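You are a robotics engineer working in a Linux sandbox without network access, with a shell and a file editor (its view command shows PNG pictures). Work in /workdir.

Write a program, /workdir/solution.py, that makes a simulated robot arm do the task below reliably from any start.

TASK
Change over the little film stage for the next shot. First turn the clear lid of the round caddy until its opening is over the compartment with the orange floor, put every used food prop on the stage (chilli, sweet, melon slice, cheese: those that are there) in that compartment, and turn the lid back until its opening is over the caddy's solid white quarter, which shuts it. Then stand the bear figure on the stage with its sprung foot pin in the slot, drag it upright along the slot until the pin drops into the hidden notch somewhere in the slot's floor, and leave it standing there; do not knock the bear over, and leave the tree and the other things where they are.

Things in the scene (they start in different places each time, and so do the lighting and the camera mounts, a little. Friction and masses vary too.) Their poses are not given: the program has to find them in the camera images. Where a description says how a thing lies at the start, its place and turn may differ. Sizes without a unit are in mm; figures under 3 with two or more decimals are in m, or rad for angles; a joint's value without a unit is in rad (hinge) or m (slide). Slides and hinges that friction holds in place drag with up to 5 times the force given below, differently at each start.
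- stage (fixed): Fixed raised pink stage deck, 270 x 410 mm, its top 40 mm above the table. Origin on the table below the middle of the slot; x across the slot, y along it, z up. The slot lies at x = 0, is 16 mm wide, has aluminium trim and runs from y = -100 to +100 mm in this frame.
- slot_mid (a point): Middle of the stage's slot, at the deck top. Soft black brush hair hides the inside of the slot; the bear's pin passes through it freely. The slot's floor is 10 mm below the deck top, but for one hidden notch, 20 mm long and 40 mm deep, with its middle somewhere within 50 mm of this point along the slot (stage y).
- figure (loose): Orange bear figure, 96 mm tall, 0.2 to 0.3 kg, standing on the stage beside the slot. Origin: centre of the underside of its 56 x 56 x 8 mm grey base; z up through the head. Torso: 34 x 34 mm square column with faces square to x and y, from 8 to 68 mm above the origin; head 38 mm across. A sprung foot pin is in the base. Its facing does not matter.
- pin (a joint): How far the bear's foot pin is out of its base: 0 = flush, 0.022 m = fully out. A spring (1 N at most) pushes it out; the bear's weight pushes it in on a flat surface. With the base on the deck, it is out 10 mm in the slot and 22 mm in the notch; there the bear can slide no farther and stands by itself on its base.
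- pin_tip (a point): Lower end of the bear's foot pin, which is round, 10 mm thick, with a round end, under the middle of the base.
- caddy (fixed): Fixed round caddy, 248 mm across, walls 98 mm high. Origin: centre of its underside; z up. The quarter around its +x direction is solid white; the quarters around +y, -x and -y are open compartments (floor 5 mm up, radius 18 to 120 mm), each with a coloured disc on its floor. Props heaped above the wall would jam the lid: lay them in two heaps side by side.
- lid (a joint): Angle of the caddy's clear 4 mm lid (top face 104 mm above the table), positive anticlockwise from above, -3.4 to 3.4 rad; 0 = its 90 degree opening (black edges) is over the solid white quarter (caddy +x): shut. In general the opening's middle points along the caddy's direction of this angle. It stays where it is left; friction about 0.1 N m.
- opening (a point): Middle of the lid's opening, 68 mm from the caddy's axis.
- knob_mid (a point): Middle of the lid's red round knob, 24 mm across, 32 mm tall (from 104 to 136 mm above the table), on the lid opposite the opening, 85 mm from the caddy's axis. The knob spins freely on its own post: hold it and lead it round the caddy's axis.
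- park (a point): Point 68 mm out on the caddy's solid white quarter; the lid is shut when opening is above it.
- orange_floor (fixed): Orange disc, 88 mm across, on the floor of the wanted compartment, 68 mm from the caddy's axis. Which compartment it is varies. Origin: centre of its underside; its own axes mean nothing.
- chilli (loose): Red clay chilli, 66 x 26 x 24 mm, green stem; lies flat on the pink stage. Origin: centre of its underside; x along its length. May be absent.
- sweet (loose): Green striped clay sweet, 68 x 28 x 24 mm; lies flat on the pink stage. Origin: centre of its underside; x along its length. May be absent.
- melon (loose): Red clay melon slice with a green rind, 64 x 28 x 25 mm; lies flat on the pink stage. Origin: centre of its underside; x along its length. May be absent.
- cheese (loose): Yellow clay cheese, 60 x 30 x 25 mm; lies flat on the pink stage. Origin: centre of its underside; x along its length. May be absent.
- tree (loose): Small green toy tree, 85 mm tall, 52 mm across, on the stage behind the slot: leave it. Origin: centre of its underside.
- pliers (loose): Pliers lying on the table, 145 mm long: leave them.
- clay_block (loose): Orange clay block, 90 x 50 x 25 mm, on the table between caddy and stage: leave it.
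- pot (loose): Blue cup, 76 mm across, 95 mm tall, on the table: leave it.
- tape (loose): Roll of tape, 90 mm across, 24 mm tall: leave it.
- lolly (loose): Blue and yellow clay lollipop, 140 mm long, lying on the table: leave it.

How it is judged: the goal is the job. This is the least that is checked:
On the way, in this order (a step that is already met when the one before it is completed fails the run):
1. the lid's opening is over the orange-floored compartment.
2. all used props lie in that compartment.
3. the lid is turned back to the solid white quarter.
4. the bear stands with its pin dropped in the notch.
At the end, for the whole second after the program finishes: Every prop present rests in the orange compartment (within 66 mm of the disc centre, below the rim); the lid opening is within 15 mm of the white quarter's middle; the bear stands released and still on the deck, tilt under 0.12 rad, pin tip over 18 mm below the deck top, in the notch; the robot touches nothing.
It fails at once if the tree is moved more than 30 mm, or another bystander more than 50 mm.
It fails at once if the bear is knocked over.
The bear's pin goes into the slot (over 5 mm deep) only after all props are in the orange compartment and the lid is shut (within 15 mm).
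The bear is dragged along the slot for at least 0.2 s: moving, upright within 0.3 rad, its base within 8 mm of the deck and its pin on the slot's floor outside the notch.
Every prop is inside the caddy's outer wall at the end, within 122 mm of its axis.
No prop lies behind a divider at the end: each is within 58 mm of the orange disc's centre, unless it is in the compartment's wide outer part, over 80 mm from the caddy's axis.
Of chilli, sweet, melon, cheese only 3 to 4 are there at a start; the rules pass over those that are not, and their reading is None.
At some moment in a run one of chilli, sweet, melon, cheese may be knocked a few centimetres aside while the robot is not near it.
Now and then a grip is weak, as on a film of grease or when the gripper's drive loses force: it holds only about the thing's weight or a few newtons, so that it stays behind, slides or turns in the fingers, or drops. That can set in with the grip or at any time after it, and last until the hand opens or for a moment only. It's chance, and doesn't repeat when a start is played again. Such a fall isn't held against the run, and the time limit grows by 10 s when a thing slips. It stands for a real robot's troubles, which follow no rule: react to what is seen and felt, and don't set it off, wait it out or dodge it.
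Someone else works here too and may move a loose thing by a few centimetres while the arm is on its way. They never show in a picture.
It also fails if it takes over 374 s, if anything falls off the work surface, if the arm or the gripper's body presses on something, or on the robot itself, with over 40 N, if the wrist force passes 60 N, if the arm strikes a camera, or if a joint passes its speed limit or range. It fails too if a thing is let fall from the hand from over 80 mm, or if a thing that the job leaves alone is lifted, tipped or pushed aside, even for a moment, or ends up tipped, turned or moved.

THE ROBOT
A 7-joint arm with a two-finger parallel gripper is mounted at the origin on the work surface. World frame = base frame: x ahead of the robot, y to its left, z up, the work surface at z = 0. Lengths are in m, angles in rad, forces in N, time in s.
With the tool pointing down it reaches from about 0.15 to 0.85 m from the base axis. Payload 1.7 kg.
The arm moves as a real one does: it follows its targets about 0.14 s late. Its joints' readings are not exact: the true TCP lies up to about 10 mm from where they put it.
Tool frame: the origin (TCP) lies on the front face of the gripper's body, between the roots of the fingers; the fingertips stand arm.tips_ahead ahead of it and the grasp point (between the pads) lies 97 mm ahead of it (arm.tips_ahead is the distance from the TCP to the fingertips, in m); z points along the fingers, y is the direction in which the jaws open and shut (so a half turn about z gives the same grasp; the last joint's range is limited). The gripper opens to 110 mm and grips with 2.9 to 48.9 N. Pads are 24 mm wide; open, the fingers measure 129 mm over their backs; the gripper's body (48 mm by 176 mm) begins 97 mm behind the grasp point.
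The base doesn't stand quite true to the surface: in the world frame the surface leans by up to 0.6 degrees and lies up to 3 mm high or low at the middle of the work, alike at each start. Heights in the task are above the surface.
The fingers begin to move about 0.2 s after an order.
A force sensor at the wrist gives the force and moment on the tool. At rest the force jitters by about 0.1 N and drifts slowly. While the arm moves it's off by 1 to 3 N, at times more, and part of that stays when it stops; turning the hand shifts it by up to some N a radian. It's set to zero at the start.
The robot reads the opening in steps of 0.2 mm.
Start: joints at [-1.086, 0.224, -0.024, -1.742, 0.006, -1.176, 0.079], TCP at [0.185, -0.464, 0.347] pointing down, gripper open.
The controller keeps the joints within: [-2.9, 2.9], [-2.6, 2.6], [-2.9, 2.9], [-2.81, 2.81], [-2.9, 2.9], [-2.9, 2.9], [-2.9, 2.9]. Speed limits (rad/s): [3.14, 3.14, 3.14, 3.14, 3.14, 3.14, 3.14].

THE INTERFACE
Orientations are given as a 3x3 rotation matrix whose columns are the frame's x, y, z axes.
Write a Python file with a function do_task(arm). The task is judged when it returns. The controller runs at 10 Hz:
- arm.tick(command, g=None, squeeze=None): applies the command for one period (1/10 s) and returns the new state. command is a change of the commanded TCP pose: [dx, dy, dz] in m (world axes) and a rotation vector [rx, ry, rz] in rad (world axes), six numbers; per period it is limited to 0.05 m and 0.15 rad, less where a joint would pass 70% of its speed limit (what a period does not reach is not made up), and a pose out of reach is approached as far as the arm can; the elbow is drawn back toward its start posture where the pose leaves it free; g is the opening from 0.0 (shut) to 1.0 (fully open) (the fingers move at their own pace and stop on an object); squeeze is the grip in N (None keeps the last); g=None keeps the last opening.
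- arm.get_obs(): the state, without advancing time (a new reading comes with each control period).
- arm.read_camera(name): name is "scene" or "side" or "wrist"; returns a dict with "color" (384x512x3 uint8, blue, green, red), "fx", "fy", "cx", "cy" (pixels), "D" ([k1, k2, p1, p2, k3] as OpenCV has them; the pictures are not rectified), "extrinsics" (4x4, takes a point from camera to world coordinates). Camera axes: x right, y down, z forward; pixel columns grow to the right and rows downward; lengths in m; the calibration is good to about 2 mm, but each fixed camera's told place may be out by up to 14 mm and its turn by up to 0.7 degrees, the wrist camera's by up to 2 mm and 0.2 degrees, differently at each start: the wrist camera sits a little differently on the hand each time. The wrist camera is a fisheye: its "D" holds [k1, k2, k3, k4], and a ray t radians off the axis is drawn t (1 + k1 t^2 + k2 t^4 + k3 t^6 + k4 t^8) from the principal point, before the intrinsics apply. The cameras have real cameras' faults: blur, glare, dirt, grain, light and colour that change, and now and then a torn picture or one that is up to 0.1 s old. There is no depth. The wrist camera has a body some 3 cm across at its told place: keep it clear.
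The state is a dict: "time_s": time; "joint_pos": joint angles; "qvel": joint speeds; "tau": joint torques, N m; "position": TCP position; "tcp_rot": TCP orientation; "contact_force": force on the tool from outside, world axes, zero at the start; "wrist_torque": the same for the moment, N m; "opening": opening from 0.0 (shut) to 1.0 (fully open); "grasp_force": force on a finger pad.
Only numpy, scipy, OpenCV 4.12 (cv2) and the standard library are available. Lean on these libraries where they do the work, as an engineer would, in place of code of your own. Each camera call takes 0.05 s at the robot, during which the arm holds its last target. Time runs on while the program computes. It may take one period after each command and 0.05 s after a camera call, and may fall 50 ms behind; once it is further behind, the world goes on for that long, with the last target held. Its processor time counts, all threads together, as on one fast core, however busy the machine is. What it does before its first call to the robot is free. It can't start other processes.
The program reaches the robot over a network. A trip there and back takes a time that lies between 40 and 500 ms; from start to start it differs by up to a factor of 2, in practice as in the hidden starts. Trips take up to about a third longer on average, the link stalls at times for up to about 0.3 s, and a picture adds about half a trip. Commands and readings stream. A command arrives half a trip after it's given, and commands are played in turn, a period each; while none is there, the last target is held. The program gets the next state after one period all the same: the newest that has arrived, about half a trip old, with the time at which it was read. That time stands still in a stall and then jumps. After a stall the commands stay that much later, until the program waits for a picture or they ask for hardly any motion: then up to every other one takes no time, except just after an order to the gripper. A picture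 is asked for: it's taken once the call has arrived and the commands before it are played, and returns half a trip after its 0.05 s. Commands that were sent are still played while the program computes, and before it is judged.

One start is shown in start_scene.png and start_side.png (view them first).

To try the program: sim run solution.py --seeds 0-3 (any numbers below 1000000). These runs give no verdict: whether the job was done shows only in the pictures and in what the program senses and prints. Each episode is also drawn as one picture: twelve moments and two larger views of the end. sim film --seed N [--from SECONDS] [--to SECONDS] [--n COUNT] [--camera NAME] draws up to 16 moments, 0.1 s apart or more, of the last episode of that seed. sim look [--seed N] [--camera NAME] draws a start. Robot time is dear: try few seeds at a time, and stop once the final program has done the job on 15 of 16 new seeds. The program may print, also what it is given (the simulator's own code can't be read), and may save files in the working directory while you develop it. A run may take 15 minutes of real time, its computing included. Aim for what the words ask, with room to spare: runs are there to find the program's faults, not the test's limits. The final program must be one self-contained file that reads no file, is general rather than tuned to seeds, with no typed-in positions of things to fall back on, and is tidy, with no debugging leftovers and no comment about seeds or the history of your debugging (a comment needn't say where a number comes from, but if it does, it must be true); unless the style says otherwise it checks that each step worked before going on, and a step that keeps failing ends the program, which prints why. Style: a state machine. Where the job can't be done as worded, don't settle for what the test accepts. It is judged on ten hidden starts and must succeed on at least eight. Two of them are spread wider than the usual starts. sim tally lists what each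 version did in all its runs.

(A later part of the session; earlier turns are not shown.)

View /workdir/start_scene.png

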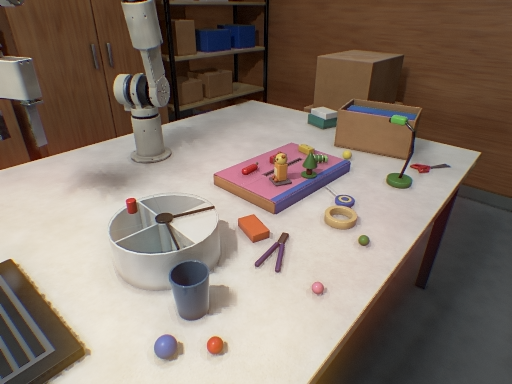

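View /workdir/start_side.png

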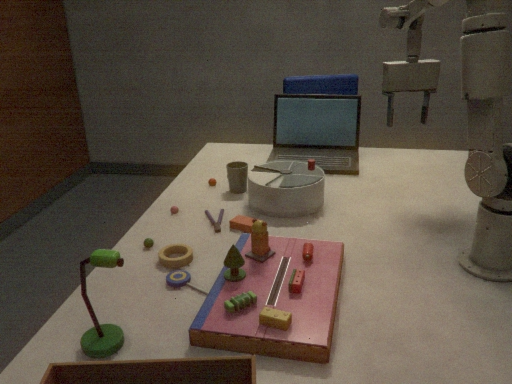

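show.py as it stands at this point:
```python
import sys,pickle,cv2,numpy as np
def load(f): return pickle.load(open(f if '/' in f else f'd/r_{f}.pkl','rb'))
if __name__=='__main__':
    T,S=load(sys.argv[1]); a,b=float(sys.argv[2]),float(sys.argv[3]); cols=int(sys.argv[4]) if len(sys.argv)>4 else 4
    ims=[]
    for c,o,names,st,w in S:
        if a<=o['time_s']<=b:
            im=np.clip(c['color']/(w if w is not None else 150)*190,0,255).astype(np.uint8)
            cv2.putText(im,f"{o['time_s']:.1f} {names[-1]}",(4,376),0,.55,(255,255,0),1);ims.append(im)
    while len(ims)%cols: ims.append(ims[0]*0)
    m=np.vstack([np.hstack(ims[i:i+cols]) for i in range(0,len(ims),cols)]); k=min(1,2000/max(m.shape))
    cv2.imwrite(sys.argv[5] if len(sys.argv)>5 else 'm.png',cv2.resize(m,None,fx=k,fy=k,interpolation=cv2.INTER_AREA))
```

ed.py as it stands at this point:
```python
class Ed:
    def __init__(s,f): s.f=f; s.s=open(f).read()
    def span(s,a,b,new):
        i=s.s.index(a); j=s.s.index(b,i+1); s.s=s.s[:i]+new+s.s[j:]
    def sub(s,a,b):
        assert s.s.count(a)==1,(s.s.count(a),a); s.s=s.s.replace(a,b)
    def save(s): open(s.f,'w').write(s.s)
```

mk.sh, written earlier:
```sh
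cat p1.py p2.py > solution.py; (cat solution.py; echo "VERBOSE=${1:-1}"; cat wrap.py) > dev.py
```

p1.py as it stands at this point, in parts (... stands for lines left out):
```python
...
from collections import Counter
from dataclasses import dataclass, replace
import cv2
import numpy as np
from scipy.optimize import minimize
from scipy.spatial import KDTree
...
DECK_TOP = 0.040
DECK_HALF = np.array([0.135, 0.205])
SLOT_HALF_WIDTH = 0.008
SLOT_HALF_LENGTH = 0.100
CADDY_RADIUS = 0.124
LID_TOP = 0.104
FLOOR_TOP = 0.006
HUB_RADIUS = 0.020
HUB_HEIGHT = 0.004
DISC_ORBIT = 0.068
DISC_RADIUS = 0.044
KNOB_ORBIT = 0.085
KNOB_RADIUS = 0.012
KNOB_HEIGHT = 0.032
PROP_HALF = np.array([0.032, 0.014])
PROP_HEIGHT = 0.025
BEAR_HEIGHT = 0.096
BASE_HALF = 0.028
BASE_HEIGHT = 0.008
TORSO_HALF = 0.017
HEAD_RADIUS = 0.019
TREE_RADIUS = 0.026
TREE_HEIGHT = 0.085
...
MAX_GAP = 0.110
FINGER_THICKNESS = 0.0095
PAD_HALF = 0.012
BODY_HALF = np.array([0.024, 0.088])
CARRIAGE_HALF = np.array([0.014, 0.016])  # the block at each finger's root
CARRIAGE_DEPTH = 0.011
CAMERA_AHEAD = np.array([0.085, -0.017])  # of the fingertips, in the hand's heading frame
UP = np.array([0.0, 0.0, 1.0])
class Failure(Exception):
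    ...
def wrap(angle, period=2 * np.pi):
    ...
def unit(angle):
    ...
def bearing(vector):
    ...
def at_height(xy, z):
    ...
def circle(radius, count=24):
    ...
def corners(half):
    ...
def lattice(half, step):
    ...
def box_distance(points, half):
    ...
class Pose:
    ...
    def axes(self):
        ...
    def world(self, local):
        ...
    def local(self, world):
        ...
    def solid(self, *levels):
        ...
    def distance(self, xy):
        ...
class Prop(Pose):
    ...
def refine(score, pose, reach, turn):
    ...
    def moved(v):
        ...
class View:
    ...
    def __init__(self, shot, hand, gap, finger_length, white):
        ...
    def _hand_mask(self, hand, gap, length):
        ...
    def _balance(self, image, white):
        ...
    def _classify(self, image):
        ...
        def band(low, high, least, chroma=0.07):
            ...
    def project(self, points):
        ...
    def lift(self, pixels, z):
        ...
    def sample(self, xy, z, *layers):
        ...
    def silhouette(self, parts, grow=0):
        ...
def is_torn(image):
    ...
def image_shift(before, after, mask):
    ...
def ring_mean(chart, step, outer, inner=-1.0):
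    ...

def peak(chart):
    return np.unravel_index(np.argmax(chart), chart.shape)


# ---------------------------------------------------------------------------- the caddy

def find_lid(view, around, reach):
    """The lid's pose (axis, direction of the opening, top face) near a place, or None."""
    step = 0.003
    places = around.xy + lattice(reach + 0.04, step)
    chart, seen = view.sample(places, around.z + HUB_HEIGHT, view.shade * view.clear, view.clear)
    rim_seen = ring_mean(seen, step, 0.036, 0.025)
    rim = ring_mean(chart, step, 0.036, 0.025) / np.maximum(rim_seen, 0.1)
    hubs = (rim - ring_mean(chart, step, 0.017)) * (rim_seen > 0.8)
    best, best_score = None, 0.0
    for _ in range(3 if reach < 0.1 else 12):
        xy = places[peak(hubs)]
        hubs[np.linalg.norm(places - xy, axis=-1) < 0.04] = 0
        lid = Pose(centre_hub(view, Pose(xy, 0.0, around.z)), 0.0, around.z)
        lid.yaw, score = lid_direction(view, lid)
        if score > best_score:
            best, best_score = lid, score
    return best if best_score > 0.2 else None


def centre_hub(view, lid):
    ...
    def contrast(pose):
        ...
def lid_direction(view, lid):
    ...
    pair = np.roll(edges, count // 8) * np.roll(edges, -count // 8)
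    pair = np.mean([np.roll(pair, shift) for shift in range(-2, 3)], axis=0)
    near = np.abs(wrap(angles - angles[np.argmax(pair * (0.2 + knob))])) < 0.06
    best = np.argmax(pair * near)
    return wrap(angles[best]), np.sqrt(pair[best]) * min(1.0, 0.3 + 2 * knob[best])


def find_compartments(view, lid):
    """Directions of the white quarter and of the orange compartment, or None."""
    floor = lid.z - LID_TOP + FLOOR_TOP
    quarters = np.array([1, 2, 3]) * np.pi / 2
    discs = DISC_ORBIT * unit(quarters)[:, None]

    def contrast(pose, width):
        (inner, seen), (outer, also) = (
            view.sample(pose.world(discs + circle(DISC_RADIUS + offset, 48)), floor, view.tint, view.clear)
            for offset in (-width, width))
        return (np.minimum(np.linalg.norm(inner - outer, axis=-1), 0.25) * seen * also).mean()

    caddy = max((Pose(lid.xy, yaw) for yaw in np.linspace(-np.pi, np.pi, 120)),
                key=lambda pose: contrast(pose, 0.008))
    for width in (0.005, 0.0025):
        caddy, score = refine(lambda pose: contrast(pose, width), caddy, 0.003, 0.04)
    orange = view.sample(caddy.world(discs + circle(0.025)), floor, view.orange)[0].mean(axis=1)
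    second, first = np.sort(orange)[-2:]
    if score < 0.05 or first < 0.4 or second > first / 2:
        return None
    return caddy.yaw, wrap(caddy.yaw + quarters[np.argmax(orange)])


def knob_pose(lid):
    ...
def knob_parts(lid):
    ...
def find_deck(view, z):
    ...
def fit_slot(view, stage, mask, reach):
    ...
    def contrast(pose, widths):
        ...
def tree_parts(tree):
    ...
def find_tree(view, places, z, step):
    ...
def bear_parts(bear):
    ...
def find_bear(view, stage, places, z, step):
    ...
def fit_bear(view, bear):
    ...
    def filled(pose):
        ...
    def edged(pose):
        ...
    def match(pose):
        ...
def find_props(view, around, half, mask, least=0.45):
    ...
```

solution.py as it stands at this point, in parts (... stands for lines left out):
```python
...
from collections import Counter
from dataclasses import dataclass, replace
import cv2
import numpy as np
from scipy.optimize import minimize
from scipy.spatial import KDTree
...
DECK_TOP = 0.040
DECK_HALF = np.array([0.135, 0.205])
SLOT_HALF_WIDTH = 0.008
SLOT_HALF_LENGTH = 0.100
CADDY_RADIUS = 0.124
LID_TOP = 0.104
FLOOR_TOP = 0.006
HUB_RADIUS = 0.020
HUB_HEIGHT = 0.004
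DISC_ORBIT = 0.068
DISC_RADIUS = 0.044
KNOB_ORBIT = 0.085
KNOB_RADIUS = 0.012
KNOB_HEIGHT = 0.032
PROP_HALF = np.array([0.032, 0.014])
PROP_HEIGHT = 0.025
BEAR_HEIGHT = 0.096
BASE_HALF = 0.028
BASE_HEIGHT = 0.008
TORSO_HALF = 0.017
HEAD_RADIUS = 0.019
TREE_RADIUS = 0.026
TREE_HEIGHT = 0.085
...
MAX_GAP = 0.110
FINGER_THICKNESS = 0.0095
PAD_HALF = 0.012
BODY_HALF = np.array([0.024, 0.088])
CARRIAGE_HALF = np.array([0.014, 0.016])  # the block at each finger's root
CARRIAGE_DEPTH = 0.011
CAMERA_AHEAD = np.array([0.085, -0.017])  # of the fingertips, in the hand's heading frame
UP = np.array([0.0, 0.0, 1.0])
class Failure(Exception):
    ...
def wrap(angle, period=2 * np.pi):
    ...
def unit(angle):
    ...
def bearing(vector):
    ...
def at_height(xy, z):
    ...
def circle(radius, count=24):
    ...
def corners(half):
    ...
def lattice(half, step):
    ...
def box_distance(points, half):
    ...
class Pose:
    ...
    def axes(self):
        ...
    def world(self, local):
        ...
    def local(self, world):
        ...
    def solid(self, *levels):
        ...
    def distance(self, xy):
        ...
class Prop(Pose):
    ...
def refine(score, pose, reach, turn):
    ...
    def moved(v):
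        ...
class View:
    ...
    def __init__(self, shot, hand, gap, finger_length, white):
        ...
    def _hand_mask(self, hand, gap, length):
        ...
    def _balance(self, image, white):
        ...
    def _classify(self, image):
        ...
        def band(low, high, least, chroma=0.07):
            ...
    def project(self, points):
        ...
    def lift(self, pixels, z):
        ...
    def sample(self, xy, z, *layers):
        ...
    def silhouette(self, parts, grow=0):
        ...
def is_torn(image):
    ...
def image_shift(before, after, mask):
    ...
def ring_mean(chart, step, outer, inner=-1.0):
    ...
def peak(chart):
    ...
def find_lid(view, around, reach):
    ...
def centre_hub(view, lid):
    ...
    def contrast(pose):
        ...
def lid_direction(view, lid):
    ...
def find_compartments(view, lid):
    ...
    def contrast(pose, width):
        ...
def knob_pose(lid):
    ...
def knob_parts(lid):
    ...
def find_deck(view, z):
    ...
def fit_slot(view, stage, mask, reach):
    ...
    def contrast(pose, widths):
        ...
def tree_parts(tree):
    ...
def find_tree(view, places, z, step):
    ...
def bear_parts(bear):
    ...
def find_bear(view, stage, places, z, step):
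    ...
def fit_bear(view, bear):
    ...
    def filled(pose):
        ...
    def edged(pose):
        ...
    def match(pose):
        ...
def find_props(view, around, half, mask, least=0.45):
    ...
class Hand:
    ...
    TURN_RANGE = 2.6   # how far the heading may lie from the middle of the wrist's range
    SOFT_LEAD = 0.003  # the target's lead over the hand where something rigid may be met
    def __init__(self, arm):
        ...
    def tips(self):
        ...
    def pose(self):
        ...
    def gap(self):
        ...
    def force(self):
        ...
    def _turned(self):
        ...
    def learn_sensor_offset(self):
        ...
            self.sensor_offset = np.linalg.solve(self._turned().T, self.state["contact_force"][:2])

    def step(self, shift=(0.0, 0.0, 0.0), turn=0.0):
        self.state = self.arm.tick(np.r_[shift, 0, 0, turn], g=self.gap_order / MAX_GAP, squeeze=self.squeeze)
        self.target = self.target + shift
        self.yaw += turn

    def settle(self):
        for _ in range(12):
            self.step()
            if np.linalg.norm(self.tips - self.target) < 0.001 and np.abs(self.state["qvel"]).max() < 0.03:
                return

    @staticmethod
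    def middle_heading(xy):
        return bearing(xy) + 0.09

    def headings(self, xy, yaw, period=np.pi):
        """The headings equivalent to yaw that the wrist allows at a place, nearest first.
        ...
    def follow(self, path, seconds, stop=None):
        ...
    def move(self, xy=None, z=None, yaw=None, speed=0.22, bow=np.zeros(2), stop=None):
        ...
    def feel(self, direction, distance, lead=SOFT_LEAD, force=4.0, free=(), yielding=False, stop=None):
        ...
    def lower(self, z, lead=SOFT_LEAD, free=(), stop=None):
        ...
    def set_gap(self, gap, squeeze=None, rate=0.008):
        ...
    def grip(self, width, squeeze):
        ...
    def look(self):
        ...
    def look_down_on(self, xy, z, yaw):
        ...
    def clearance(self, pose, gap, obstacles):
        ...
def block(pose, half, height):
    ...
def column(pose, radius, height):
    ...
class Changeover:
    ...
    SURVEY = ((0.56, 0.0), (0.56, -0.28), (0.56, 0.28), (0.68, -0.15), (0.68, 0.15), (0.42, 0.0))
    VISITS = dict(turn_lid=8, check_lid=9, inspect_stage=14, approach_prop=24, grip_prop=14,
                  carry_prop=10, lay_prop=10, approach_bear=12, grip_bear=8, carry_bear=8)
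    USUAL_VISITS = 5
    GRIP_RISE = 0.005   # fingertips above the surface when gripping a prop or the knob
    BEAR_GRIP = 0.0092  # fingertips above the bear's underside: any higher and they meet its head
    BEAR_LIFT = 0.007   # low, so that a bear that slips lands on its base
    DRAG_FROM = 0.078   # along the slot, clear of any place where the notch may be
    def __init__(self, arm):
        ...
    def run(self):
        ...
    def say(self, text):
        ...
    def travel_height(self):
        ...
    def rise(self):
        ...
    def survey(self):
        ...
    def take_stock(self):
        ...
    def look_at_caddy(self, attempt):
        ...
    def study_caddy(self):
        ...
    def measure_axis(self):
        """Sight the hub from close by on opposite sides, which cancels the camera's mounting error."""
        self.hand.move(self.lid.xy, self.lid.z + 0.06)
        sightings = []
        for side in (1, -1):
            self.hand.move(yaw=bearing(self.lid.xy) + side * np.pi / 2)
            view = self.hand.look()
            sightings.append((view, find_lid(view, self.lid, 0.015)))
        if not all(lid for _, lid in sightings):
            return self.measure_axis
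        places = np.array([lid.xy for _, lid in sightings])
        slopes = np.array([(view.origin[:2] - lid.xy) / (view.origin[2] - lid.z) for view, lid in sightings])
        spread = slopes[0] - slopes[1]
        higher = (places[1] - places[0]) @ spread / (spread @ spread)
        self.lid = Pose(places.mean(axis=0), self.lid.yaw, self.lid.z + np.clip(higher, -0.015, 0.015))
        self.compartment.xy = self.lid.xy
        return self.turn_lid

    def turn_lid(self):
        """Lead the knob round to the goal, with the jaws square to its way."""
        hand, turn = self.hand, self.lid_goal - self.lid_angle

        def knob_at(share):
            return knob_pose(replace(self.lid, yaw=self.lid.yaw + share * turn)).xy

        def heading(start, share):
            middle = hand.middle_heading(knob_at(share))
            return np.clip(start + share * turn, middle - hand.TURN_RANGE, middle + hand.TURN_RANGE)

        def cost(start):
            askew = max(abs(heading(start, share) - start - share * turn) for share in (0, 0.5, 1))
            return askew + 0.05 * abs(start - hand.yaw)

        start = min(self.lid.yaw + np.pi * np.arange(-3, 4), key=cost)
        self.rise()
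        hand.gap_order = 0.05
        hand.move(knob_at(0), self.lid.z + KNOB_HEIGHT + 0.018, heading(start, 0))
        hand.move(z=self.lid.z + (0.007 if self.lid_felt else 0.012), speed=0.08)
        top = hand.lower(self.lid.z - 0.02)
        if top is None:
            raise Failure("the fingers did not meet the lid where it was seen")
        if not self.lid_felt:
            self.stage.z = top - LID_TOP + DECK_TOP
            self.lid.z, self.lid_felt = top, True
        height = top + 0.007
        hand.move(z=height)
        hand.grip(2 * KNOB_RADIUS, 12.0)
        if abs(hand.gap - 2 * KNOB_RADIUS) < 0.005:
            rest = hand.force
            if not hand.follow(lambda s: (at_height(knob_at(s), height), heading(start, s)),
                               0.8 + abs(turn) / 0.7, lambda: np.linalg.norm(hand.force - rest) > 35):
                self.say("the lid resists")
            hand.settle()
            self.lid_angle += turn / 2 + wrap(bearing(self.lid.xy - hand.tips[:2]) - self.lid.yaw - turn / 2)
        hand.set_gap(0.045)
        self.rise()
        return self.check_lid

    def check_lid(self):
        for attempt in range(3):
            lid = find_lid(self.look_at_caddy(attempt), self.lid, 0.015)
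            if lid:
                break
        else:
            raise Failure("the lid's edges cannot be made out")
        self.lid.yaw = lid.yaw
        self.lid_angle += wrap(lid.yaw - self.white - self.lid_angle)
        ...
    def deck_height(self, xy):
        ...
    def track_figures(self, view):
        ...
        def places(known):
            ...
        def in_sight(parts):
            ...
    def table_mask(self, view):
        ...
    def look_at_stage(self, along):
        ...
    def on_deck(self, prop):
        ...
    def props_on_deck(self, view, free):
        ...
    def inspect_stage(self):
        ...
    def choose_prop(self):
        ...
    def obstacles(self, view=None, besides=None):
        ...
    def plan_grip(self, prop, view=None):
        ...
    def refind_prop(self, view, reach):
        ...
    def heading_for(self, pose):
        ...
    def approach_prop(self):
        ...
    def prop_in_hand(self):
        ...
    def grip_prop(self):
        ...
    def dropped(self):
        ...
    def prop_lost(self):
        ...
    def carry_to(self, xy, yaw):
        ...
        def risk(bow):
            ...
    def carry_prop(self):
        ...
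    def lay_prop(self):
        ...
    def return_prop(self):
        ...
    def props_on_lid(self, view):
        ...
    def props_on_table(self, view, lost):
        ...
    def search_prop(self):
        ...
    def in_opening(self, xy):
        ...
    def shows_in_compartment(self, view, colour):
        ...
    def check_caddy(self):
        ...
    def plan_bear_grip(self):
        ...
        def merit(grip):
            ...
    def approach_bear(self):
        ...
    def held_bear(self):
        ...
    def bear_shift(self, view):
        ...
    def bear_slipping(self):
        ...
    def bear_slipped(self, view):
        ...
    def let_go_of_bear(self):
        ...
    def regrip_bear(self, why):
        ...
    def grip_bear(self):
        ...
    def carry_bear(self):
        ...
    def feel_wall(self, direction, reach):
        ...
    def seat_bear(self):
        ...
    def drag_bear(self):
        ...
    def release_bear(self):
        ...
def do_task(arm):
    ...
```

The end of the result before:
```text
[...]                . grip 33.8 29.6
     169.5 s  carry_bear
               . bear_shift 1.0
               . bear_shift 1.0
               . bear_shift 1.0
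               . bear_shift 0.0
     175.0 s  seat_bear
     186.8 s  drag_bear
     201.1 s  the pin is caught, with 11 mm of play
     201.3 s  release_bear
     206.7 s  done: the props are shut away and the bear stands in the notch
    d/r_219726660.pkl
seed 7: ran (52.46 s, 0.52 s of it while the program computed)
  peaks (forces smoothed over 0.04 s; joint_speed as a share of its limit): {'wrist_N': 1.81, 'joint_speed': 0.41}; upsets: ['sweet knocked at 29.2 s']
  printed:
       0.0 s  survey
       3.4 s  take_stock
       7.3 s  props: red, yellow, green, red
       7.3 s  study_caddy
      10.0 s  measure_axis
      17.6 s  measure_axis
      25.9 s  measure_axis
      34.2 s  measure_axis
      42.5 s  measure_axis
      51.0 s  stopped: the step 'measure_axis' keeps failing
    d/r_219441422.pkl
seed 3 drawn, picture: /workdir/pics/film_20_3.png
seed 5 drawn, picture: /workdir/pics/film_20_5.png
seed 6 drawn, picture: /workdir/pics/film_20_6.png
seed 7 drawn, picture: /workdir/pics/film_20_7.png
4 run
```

```bash
cd /workdir; python3 show.py 219441422 0 26 4; python3 show.py 219777253 36 62 4 m2.png
cat > rp.py <<'E'
import importlib,numpy as np,cv2,solution as s
from solution import *
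from show import load
def view(shot):
    c,o,n,st,w=shot;R=o['tcp_rot']
    return View(c,Pose(o['position'][:2],np.arctan2(R[1,0],R[0,0]),o['position'][2]-.1087),o['opening']*.11,.1087,w)
def state(shot):
    st=shot[3];return {k:([Prop(**p) for p in v] if k=='props' else Pose(**v) if isinstance(v,dict) else v) for k,v in st.items()}
E
cat > t5.py <<'E'
from rp import *
import glob
for f in sorted(glob.glob('d/r_*')):
  T,S=load(f);out=[]
  for sh in S:
    if sh[2][-1] in('measure_axis','study_caddy','check_lid','check_caddy'):
        v=view(sh);st=state(sh);l=st['lid']
        h=Pose(centre_hub(v,l),0,l.z);y,sc=lid_direction(v,h);r=find_lid(v,l,.015)
        out.append(f"{sh[2][-1][:7]} {np.round((h.xy-l.xy)*1e3,1)} {sc:.2f} {r is not None}")
  print(f,' | '.join(out[:7]))
E
python3 t5.py
```

View /workdir/m.png

View /workdir/m2.png

```text
Traceback (most recent call last):
  File "/workdir/t5.py", line 7, in <module>
    v=view(sh);st=state(sh);l=st['lid']
                  ~~~~~^^^^
  File "/workdir/rp.py", line 8, in state
    st=shot[3];return {k:([Prop(**p) for p in v] if k=='props' else Pose(**v) if isinstance(v,dict) else v) for k,v in st.items()}
                                                                    ~~~~^^^^^
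TypeError: Pose.__init__() got an unexpected keyword argument 'colour'
```

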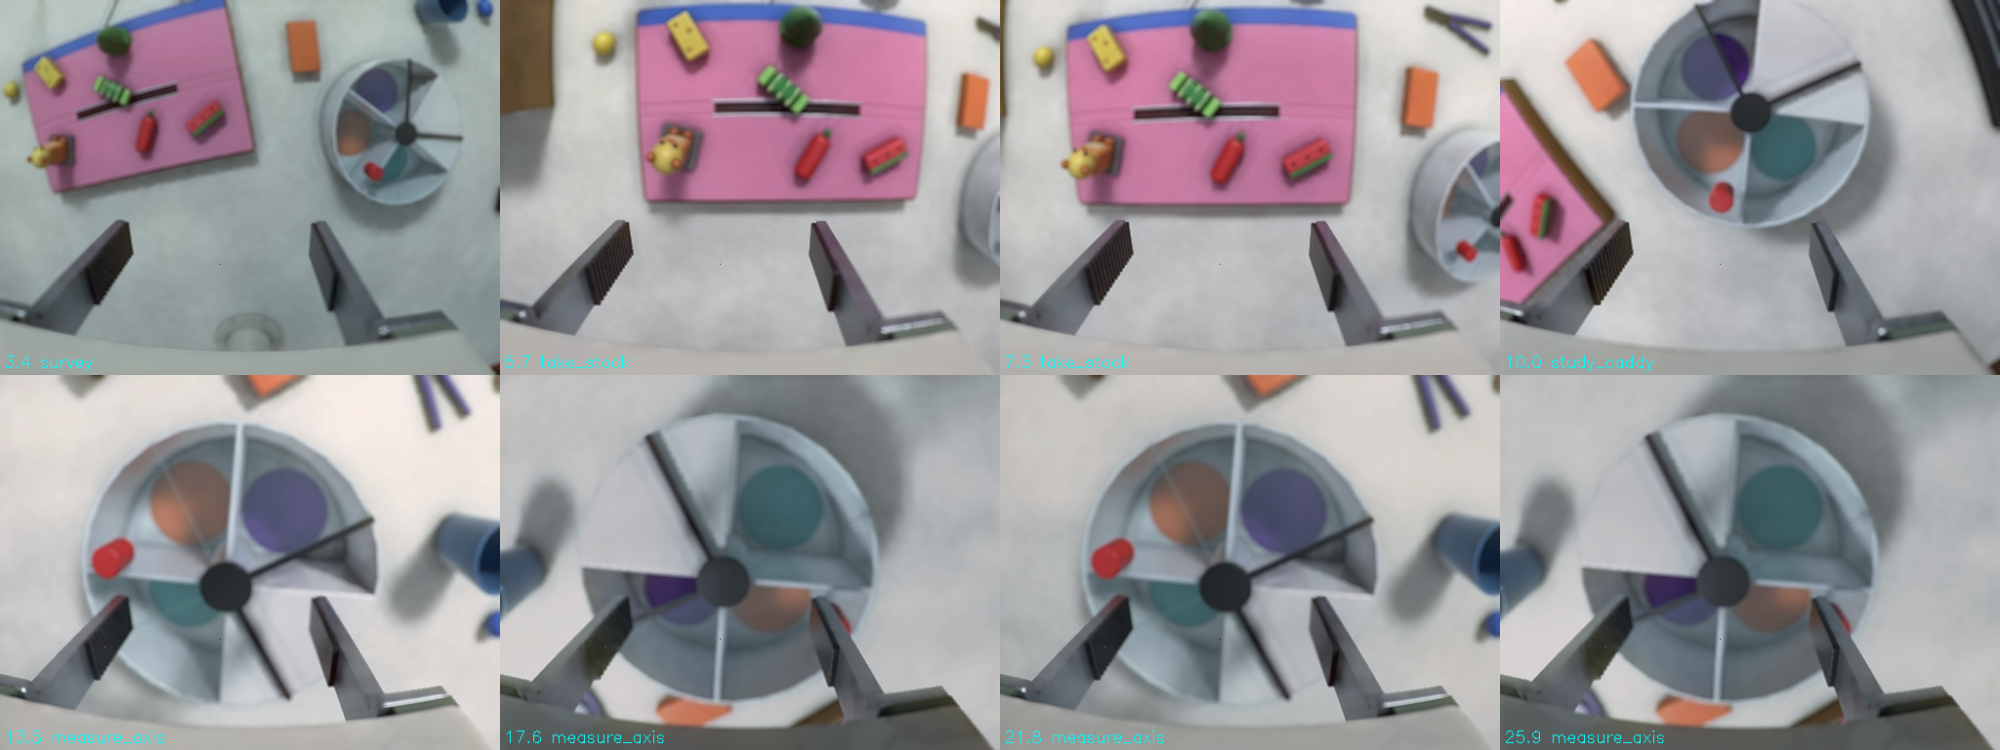

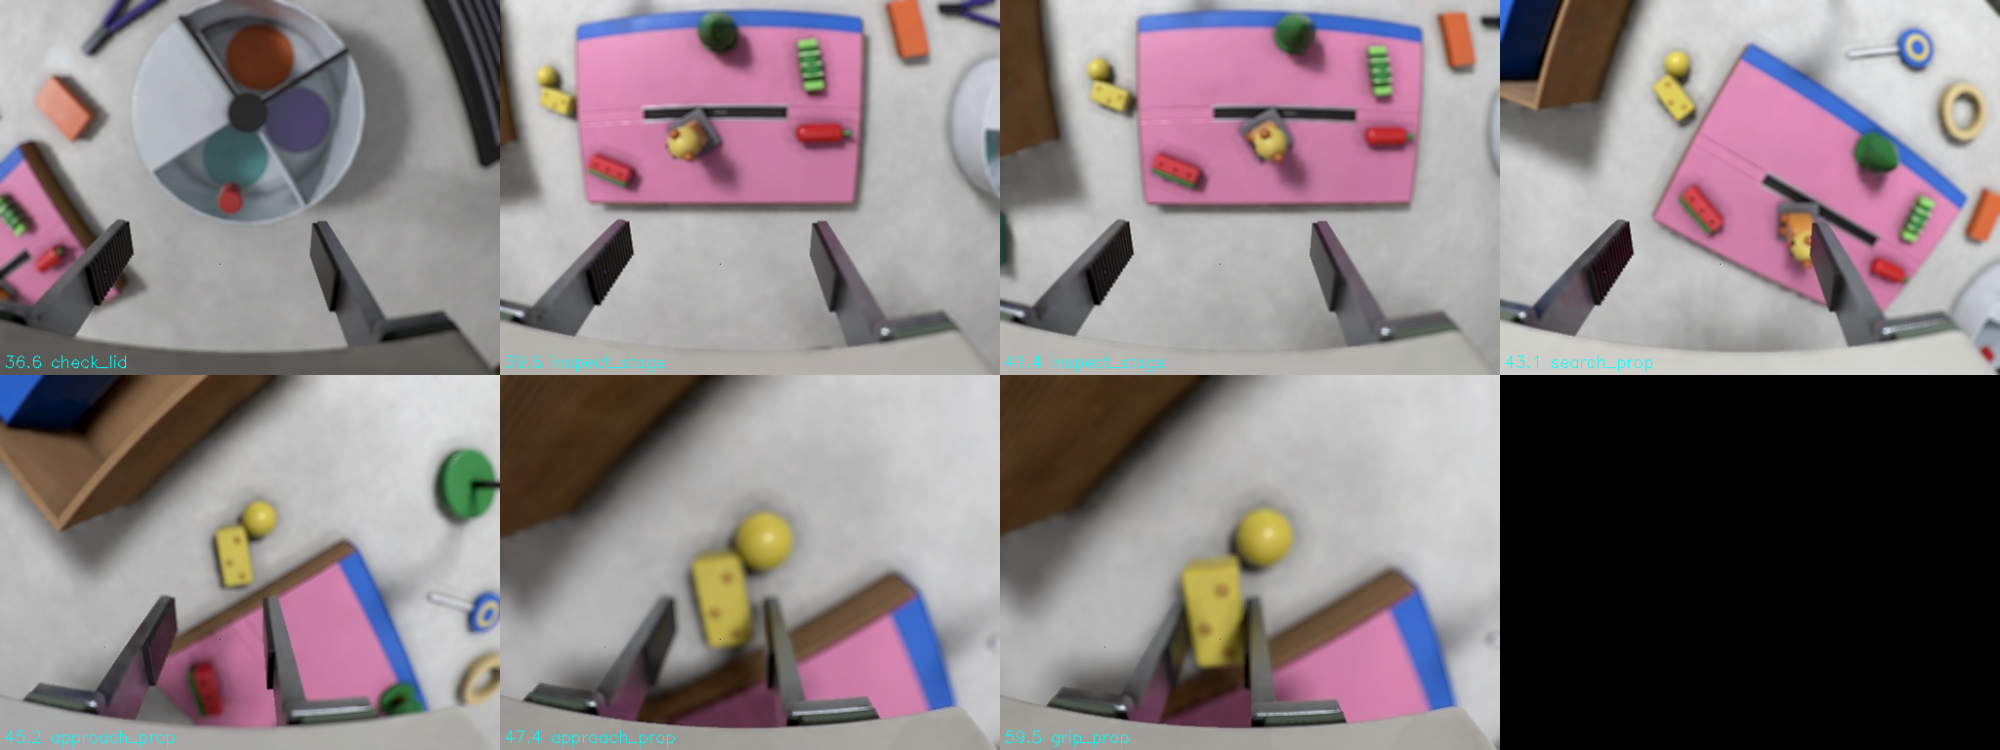

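```bash
cd /workdir; sed -i "s/Pose(\*\*v) if isinstance(v,dict)/(Prop if 'colour' in v else Pose)(**v) if isinstance(v,dict)/" rp.py; cat > t5.py <<'E'
from rp import *
import glob
np.set_printoptions(precision=1,suppress=True)
for f in sorted(glob.glob('d/r_*')):
  T,S=load(f);print(f);tt=np.array([t[0]['time_s'] for t in T])
  L=[state(sh)['lid'] for sh in S if sh[2][-1]=='check_lid']
  if not L: continue
  L=L[0]
  for sh in S:
    if sh[2][-1] in('measure_axis','study_caddy','check_lid'):
        v=view(sh);o=sh[1]
        h=Pose(centre_hub(v,L),0,L.z);y,sc=lid_direction(v,h);hy=bearing(o['tcp_rot'][:2,0])
        x=''
        if sh[2][-1]=='check_lid':
            k=max(i for i in range(np.searchsorted(tt,o['time_s'])) if T[i][0]['grasp_force']>10);p=T[k][0]
            d=p['position'][:2]-L.xy;x=f"knob dir {np.degrees(bearing(d)):.0f} hand-rel {np.degrees(wrap(bearing(p['tcp_rot'][:2,0])-bearing(d))):.0f} tang err {85*wrap(y+np.pi-bearing(d)):.1f}mm F {Pose(d*0,bearing(d)).local(T[k-2][4][:2])}"
            # knob seen
            m=v.red*v.silhouette(knob_parts(replace(h,yaw=y)),6);r,c=np.nonzero(m>.5);kn=v.lift([c.mean(),r.mean()],L.z+.018)[0]-h.xy
            x+=f" knob vs edges {85*wrap(bearing(kn)-y-np.pi):.1f} r {np.linalg.norm(kn)*1e3:.1f}"
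        print(f"  {sh[2][-1][:7]} yaw {hy:.2f} hub {(h.xy-L.xy)*1e3} inhand {Pose(h.xy*0,hy).local(h.xy-L.xy)*1e3} lid {np.degrees(y):.1f} {sc:.2f}",x)
E
python3 t5.py
```

```text
d/r_218283221.pkl
  study_c yaw -0.69 hub [1.6 3.1] inhand [-0.7  3.4] lid -42.0 0.86 
  measure yaw 0.88 hub [-2.2  1.8] inhand [-0.   2.8] lid -42.5 0.91 
  measure yaw -2.26 hub [ 2.5 -1.7] inhand [-0.3  3. ] lid -41.5 0.91 
  check_l yaw -0.70 hub [0.7 2.9] inhand [-1.3  2.7] lid -155.0 0.78 knob dir 26 hand-rel -179 tang err -1.2mm F [-4.2  2. ] knob vs edges 1.8 r 88.1
  check_l yaw -0.70 hub [1.5 2.6] inhand [-0.6  2.9] lid -63.0 0.91 knob dir 117 hand-rel 180 tang err -0.1mm F [5.3 1.5] knob vs edges -0.0 r 89.8
d/r_218513867.pkl
d/r_219014897.pkl
  study_c yaw -0.31 hub [1.8 2.5] inhand [0.9 3. ] lid 55.0 0.74 
  measure yaw 1.25 hub [0.3 2.6] inhand [2.6 0.5] lid 55.0 0.73 
  measure yaw -1.89 hub [ 1.2 -1.8] inhand [1.3 1.7] lid 55.5 0.94 
  check_l yaw -0.32 hub [1.2 2.1] inhand [0.5 2.3] lid -54.5 0.62 knob dir 126 hand-rel -180 tang err -1.3mm F [-5.8  0.1] knob vs edges 2.2 r 88.2
  check_l yaw -0.32 hub [1.9 2.7] inhand [0.9 3.2] lid 36.0 0.77 knob dir -143 hand-rel 180 tang err -1.0mm F [ 5.1 -1.5] knob vs edges 0.7 r 88.2
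d/r_219050897.pkl
  study_c yaw -0.48 hub [0.7 2.5] inhand [-0.5  2.5] lid 73.5 0.60 
  measure yaw 1.09 hub [-1.1  1.2] inhand [0.6 1.5] lid 74.0 0.67 
  measure yaw -2.05 hub [ 1.3 -1.1] inhand [0.4 1.6] lid 73.5 0.68 
  check_l yaw -0.48 hub [1.2 2. ] inhand [0.1 2.3] lid -39.0 0.62 knob dir 141 hand-rel 178 tang err 0.4mm F [-3.4  4.8] knob vs edges -0.0 r 86.4
  check_l yaw -0.48 hub [1.4 2. ] inhand [0.3 2.4] lid 47.5 0.65 knob dir -132 hand-rel -179 tang err -0.1mm F [-1.4 -6. ] knob vs edges -1.3 r 86.7
d/r_219059491.pkl
  study_c yaw -0.65 hub [-0.1  2.1] inhand [-1.4  1.6] lid 40.5 0.68 
  measure yaw 0.92 hub [-0.6  0.1] inhand [-0.3  0.6] lid 40.5 0.71 
  measure yaw -2.22 hub [ 0.8 -0.1] inhand [-0.4  0.7] lid 41.0 0.71 
  check_l yaw -0.65 hub [-0.4  2.1] inhand [-1.6  1.5] lid 137.0 0.54 knob dir -43 hand-rel 2 tang err 0.6mm F [-4.3 -3.5] knob vs edges -0.5 r 86.1
  check_l yaw -0.65 hub [-0.2  2.1] inhand [-1.5  1.5] lid 48.5 0.57 knob dir -132 hand-rel 0 tang err 0.4mm F [4.2 3.9] knob vs edges -1.4 r 86.7
d/r_219157032.pkl
  study_c yaw -0.53 hub [0.3 2.1] inhand [-0.9  2. ] lid 61.5 0.52 
  measure yaw 1.03 hub [-0.9  0.2] inhand [-0.2  0.9] lid 61.5 0.60 
  measure yaw -2.11 hub [ 1.1 -0.1] inhand [-0.5  1. ] lid 61.5 0.57 
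  check_l yaw -0.54 hub [-0.1  2.2] inhand [-1.2  1.8] lid -51.5 0.45 knob dir 128 hand-rel 178 tang err 1.0mm F [-4.3  3.9] knob vs edges -0.4 r 88.3
  check_l yaw -0.54 hub [0.  2.3] inhand [-1.2  1.9] lid 36.0 0.62 knob dir -144 hand-rel -180 tang err -0.6mm F [-1.2 -3.9] knob vs edges -0.7 r 86.1
d/r_219441422.pkl
d/r_219713325.pkl
  study_c yaw -0.44 hub [2.5 0.8] inhand [1.9 1.8] lid 8.0 0.83 
  measure yaw 1.13 hub [1.  2.5] inhand [2.7 0.2] lid 7.5 0.97 
  measure yaw -2.01 hub [-0.3 -2.6] inhand [2.5 0.8] lid 8.5 0.79 
  check_l yaw -0.44 hub [1.8 0.4] inhand [1.4 1.1] lid -50.5 0.64 knob dir 130 hand-rel -180 tang err -0.5mm F [-1.   0.4] knob vs edges 0.4 r 87.7
  check_l yaw -0.44 hub [1.9 0.7] inhand [1.5 1.4] lid 40.0 0.78 knob dir -140 hand-rel 180 tang err -0.3mm F [-0.4 -3.7] knob vs edges -1.1 r 87.5
d/r_219726660.pkl
  study_c yaw -0.41 hub [1.4 1.5] inhand [0.7 2. ] lid -48.0 0.72 
  measure yaw 1.16 hub [-0.4  0.4] inhand [0.3 0.5] lid -48.0 0.84 
  measure yaw -1.98 hub [ 1.6 -0.5] inhand [-0.1  1.6] lid -47.5 0.40 
  check_l yaw -0.42 hub [0.7 2. ] inhand [-0.2  2.1] lid 159.0 0.40 knob dir -22 hand-rel -2 tang err 0.8mm F [-9.8  2.8] knob vs edges -1.0 r 86.0
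  check_l yaw -0.42 hub [1.9 1.5] inhand [1.2 2.1] lid -23.0 0.80 knob dir 156 hand-rel -26 tang err 1.0mm F [ 5.1 -3.2] knob vs edges -0.7 r 88.8
d/r_219777253.pkl
  study_c yaw -0.48 hub [1.  2.4] inhand [-0.2  2.6] lid 73.5 0.61 
  measure yaw 1.09 hub [-1.1  1.3] inhand [0.7 1.6] lid 74.0 0.67 
  measure yaw -2.05 hub [ 1.1 -1. ] inhand [0.4 1.5] lid 73.5 0.68 
  check_l yaw -0.48 hub [1.2 2.1] inhand [0.1 2.4] lid -39.5 0.62 knob dir 141 hand-rel 178 tang err -0.2mm F [-2.8  5.3] knob vs edges 0.8 r 86.3
  check_l yaw -0.48 hub [1.3 2.1] inhand [0.2 2.4] lid 47.5 0.65 knob dir -133 hand-rel -179 tang err 0.0mm F [-1.6 -5.7] knob vs edges -1.1 r 86.6
```

```bash
cd /workdir; python3 - <<'E'
from ed import Ed
e=Ed('p1.py')
e.span("def find_lid","def find_compartments",'''def find_hubs(view, around, reach, count):
    """Places within reach of a guess that look like the lid's dark hub, the likeliest first."""
    step = 0.003
    places = around.xy + lattice(reach + 0.04, step)
    chart, seen = view.sample(places, around.z + HUB_HEIGHT, view.shade * view.clear, view.clear)
    rim_seen = ring_mean(seen, step, 0.036, 0.025)
    rim = ring_mean(chart, step, 0.036, 0.025) / np.maximum(rim_seen, 0.1)
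    darkness = (rim - ring_mean(chart, step, 0.017)) * (rim_seen > 0.8)
    darkness *= box_distance(places - around.xy, reach) <= 0
    rings = np.array([circle(HUB_RADIUS + offset, 36) for offset in (-0.003, -0.001, 0.001, 0.003)])

    def contrast(pose):
        shade, = view.sample(pose.xy + rings, around.z + HUB_HEIGHT, view.shade)
        return np.sqrt(np.maximum(shade[2:].mean(axis=0) - shade[:2].mean(axis=0), 0) + 0.01).mean()

    hubs = []
    while len(hubs) < count and darkness.max() > 0.1:
        xy = places[peak(darkness)]
        darkness[np.linalg.norm(places - xy, axis=-1) < 0.04] = 0
        hubs.append(refine(contrast, replace(around, xy=xy), 0.004, 0.0)[0])
    return hubs


def lid_direction(view, hub):
    """The opening's direction, the contrast of its two black edges, and how red the knob's place is."""
    count = 720
    angles = np.linspace(0, 2 * np.pi, count, endpoint=False)
    spokes = hub.xy + np.linspace(0.035, 0.115, 17)[:, None, None] * unit(angles)
    across = 0.007 * unit(angles + np.pi / 2)
    middle, seen = view.sample(spokes, hub.z, view.shade, view.clear)
    left, right = (view.sample(spokes + side * across, hub.z, view.shade)[0] for side in (-1, 1))
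    depth = np.clip(np.minimum(left, right) - middle, 0, None) * (seen > 0.99)
    edges = np.sqrt(depth.sum(axis=0) / np.maximum((seen > 0.99).sum(axis=0), 5))
    spots = hub.xy - KNOB_ORBIT * unit(angles) + circle(0.008, 8)[:, None]
    knob = view.sample(spots, hub.z + KNOB_HEIGHT / 2, view.red)[0].mean(axis=0)
    pair = np.roll(edges, count // 8) * np.roll(edges, -count // 8)
    pair = np.mean([np.roll(pair, shift) for shift in range(-2, 3)], axis=0)
    near = np.abs(wrap(angles - angles[np.argmax(pair * (0.3 + knob))])) < 0.06
    best = np.argmax(pair * near)
    return wrap(angles[best]), np.sqrt(pair[best]), knob[best]


def find_lid(view, around, reach):
    """The lid's pose (axis, direction of the opening, top face), or None.  A wide search must see the knob."""
    wide = reach > 0.1
    best, best_score = None, 0.2
    for hub in find_hubs(view, around, reach, 12 if wide else 1):
        hub.yaw, score, knob = lid_direction(view, hub)
        score *= min(1.0, 3 * knob) if wide else min(1.0, 0.7 + knob)
        if score > best_score:
            best, best_score = hub, score
    return best


''')
e.save()
e=Ed('p2.py')
e.span("        self.hand.move(self.lid.xy, self.lid.z + 0.06)","        spread = slopes",'''        heading = bearing(self.lid.xy) + 0.4 * (self.visits["measure_axis"] - 1) % 1.0
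        self.hand.move(self.lid.xy, self.lid.z + 0.06)
        sightings = []
        for side in (1, -1):
            self.hand.move(yaw=heading + side * np.pi / 2)
            view = self.hand.look()
            sightings += [(view.origin, hub.xy) for hub in find_hubs(view, self.lid, 0.015, 1)]
        if len(sightings) < 2:
            return self.measure_axis
        places = np.array([xy for _, xy in sightings])
        slopes = np.array([(origin[:2] - xy) / (origin[2] - self.lid.z) for origin, xy in sightings])
''')
e.span("            rest = hand.force\n","        hand.set_gap(0.045)",'''            rest = hand.force

            def lead(first, last):
                def path(share):
                    share = first + share * (last - first)
                    return at_height(knob_at(share), height), heading(start, share)

                freely = hand.follow(path, 0.5 + abs(turn * (last - first)) / 0.65,
                                     lambda: np.linalg.norm(hand.force - rest) > 35)
                hand.settle()
                return freely, wrap(self.lid.yaw + turn - bearing(self.lid.xy - hand.tips[:2]))

            freely, short = lead(0.0, 1.0)
            if not freely:
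                self.say("the lid resists")
            elif 0.01 < abs(short) < 0.1:  # the arm gives a little under the lid's friction
                lead(1.0, 1.0 + short / turn)
            self.lid_angle += turn / 2
''')
e.sub("""    def settle(self):
        for _ in range(12):
            self.step()
            if np.linalg.norm(self.tips - self.target) < 0.001 and np.abs(self.state["qvel"]).max() < 0.03:
                return
""","""    def settle(self):
        for count in range(15):
            self.step()
            arrived = np.linalg.norm(self.tips - self.target) < (0.001 if count < 7 else 0.005)
            if arrived and np.abs(self.state["qvel"]).max() < 0.03:
                return
""")
e.save()
E
sh mk.sh; sim run dev.py --seeds 7-14 | grep -v '^ *\. feel' > log1.txt; cat > sm.sh <<'E'
grep -E '^seed.*: |peaks|stopped|done|Error|Trace|File|not |slip|moved|missing|resists|no room|goal|play|d/r_|props:' $1 | grep -v ' 0 missing'
E
sh sm.sh log1.txt
```

```text
seed 7: ran (219.05 s, 1.84 s of it while the program computed)
  peaks (forces smoothed over 0.04 s; joint_speed as a share of its limit): {'wrist_N': 19.2, 'joint_speed': 0.53}; upsets: ['sweet knocked at 29.2 s']
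       7.5 s  props: red, yellow, green, red
      35.3 s  the lid is 0.8 degrees from its goal
     166.3 s  the lid is 0.3 degrees from its goal
     211.9 s  the pin is caught, with 11 mm of play
     217.4 s  done: the props are shut away and the bear stands in the notch
    d/r_220167939.pkl
seed 8: ran (213.67 s, 2.24 s of it while the program computed)
  peaks (forces smoothed over 0.04 s; joint_speed as a share of its limit): {'wrist_N': 24.13, 'joint_speed': 0.49}; upsets: ['cheese knocked at 15.1 s']
       7.5 s  props: green, red, yellow
      41.4 s  the lid is -2.3 degrees from its goal
      45.8 s  2 on the stage, 1 missing, 0 put away
     160.3 s  the lid is 0.2 degrees from its goal
     206.5 s  the pin is caught, with 11 mm of play
     212.1 s  done: the props are shut away and the bear stands in the notch
    d/r_220158352.pkl
seed 9: ran (233.09 s, 2.06 s of it while the program computed)
  peaks (forces smoothed over 0.04 s; joint_speed as a share of its limit): {'wrist_N': 26.05, 'joint_speed': 0.58}; upsets: ['cheese knocked at 37.9 s']
       7.0 s  props: green, red, yellow, red
      39.5 s  the lid is 0.7 degrees from its goal
     179.1 s  the lid is -0.8 degrees from its goal
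     226.1 s  the pin is caught, with 11 mm of play
     231.5 s  done: the props are shut away and the bear stands in the notch
    d/r_220194008.pkl
seed 10: ran (207.75 s, 2.45 s of it while the program computed)
  peaks (forces smoothed over 0.04 s; joint_speed as a share of its limit): {'wrist_N': 26.12, 'joint_speed': 0.41}; upsets: ['sweet knocked at 15.7 s']
       7.7 s  props: green, red, red
      33.9 s  the lid is 0.2 degrees from its goal
      79.5 s  the prop is not held well
     157.1 s  the lid is -0.3 degrees from its goal
     200.5 s  the pin is caught, with 11 mm of play
     206.2 s  done: the props are shut away and the bear stands in the notch
    d/r_220152547.pkl
seed 11: ran (208.5 s, 1.94 s of it while the program computed)
  peaks (forces smoothed over 0.04 s; joint_speed as a share of its limit): {'wrist_N': 24.09, 'joint_speed': 0.56}; upsets: ['melon knocked at 22.5 s']
       7.3 s  props: green, yellow, red, red
      34.1 s  the lid is 0.9 degrees from its goal
     162.3 s  the lid is 0.4 degrees from its goal
     201.9 s  the pin is caught, with 11 mm of play
     206.9 s  done: the props are shut away and the bear stands in the notch
    d/r_220513052.pkl
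seed 12: ran (219.47 s, 1.98 s of it while the program computed)
  peaks (forces smoothed over 0.04 s; joint_speed as a share of its limit): {'wrist_N': 23.13, 'joint_speed': 0.45}; upsets: ['sweet knocked at 14.7 s']
      10.8 s  props: red, red, green, yellow
      35.6 s  the lid is 0.2 degrees from its goal
     170.8 s  the lid is -0.3 degrees from its goal
     212.2 s  the pin is caught, with 11 mm of play
     217.9 s  done: the props are shut away and the bear stands in the notch
    d/r_220533036.pkl
seed 13: ran (244.94 s, 2.48 s of it while the program computed)
  peaks (forces smoothed over 0.04 s; joint_speed as a share of its limit): {'wrist_N': 23.64, 'joint_speed': 0.43}; upsets: ['chilli knocked at 55.3 s']
       7.4 s  props: green, red, yellow, red
      36.5 s  the lid is 0.1 degrees from its goal
     132.0 s  0 on the stage, 1 missing, 3 put away
     192.4 s  the lid is 0.1 degrees from its goal
     237.7 s  the pin is caught, with 11 mm of play
     243.4 s  done: the props are shut away and the bear stands in the notch
    d/r_220601257.pkl
seed 14: ran (212.24 s, 1.77 s of it while the program computed)
  peaks (forces smoothed over 0.04 s; joint_speed as a share of its limit): {'wrist_N': 24.41, 'joint_speed': 0.47}; upsets: ['cheese knocked at 47.9 s']
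       7.0 s  props: red, yellow, red, green
      31.6 s  the lid is -1.0 degrees from its goal
     164.1 s  the lid is 0.5 degrees from its goal
     205.6 s  the pin is caught, with 11 mm of play
     210.8 s  done: the props are shut away and the bear stands in the notch
    d/r_220577648.pkl
seed 7 drawn, picture: /workdir/pics/film_28_7.png
seed 8 drawn, picture: /workdir/pics/film_28_8.png
seed 9 drawn, picture: /workdir/pics/film_28_9.png
seed 10 drawn, picture: /workdir/pics/film_28_10.png
seed 11 drawn, picture: /workdir/pics/film_28_11.png
seed 12 drawn, picture: /workdir/pics/film_28_12.png
seed 13 drawn, picture: /workdir/pics/film_28_13.png
seed 14 drawn, picture: /workdir/pics/film_28_14.png
```

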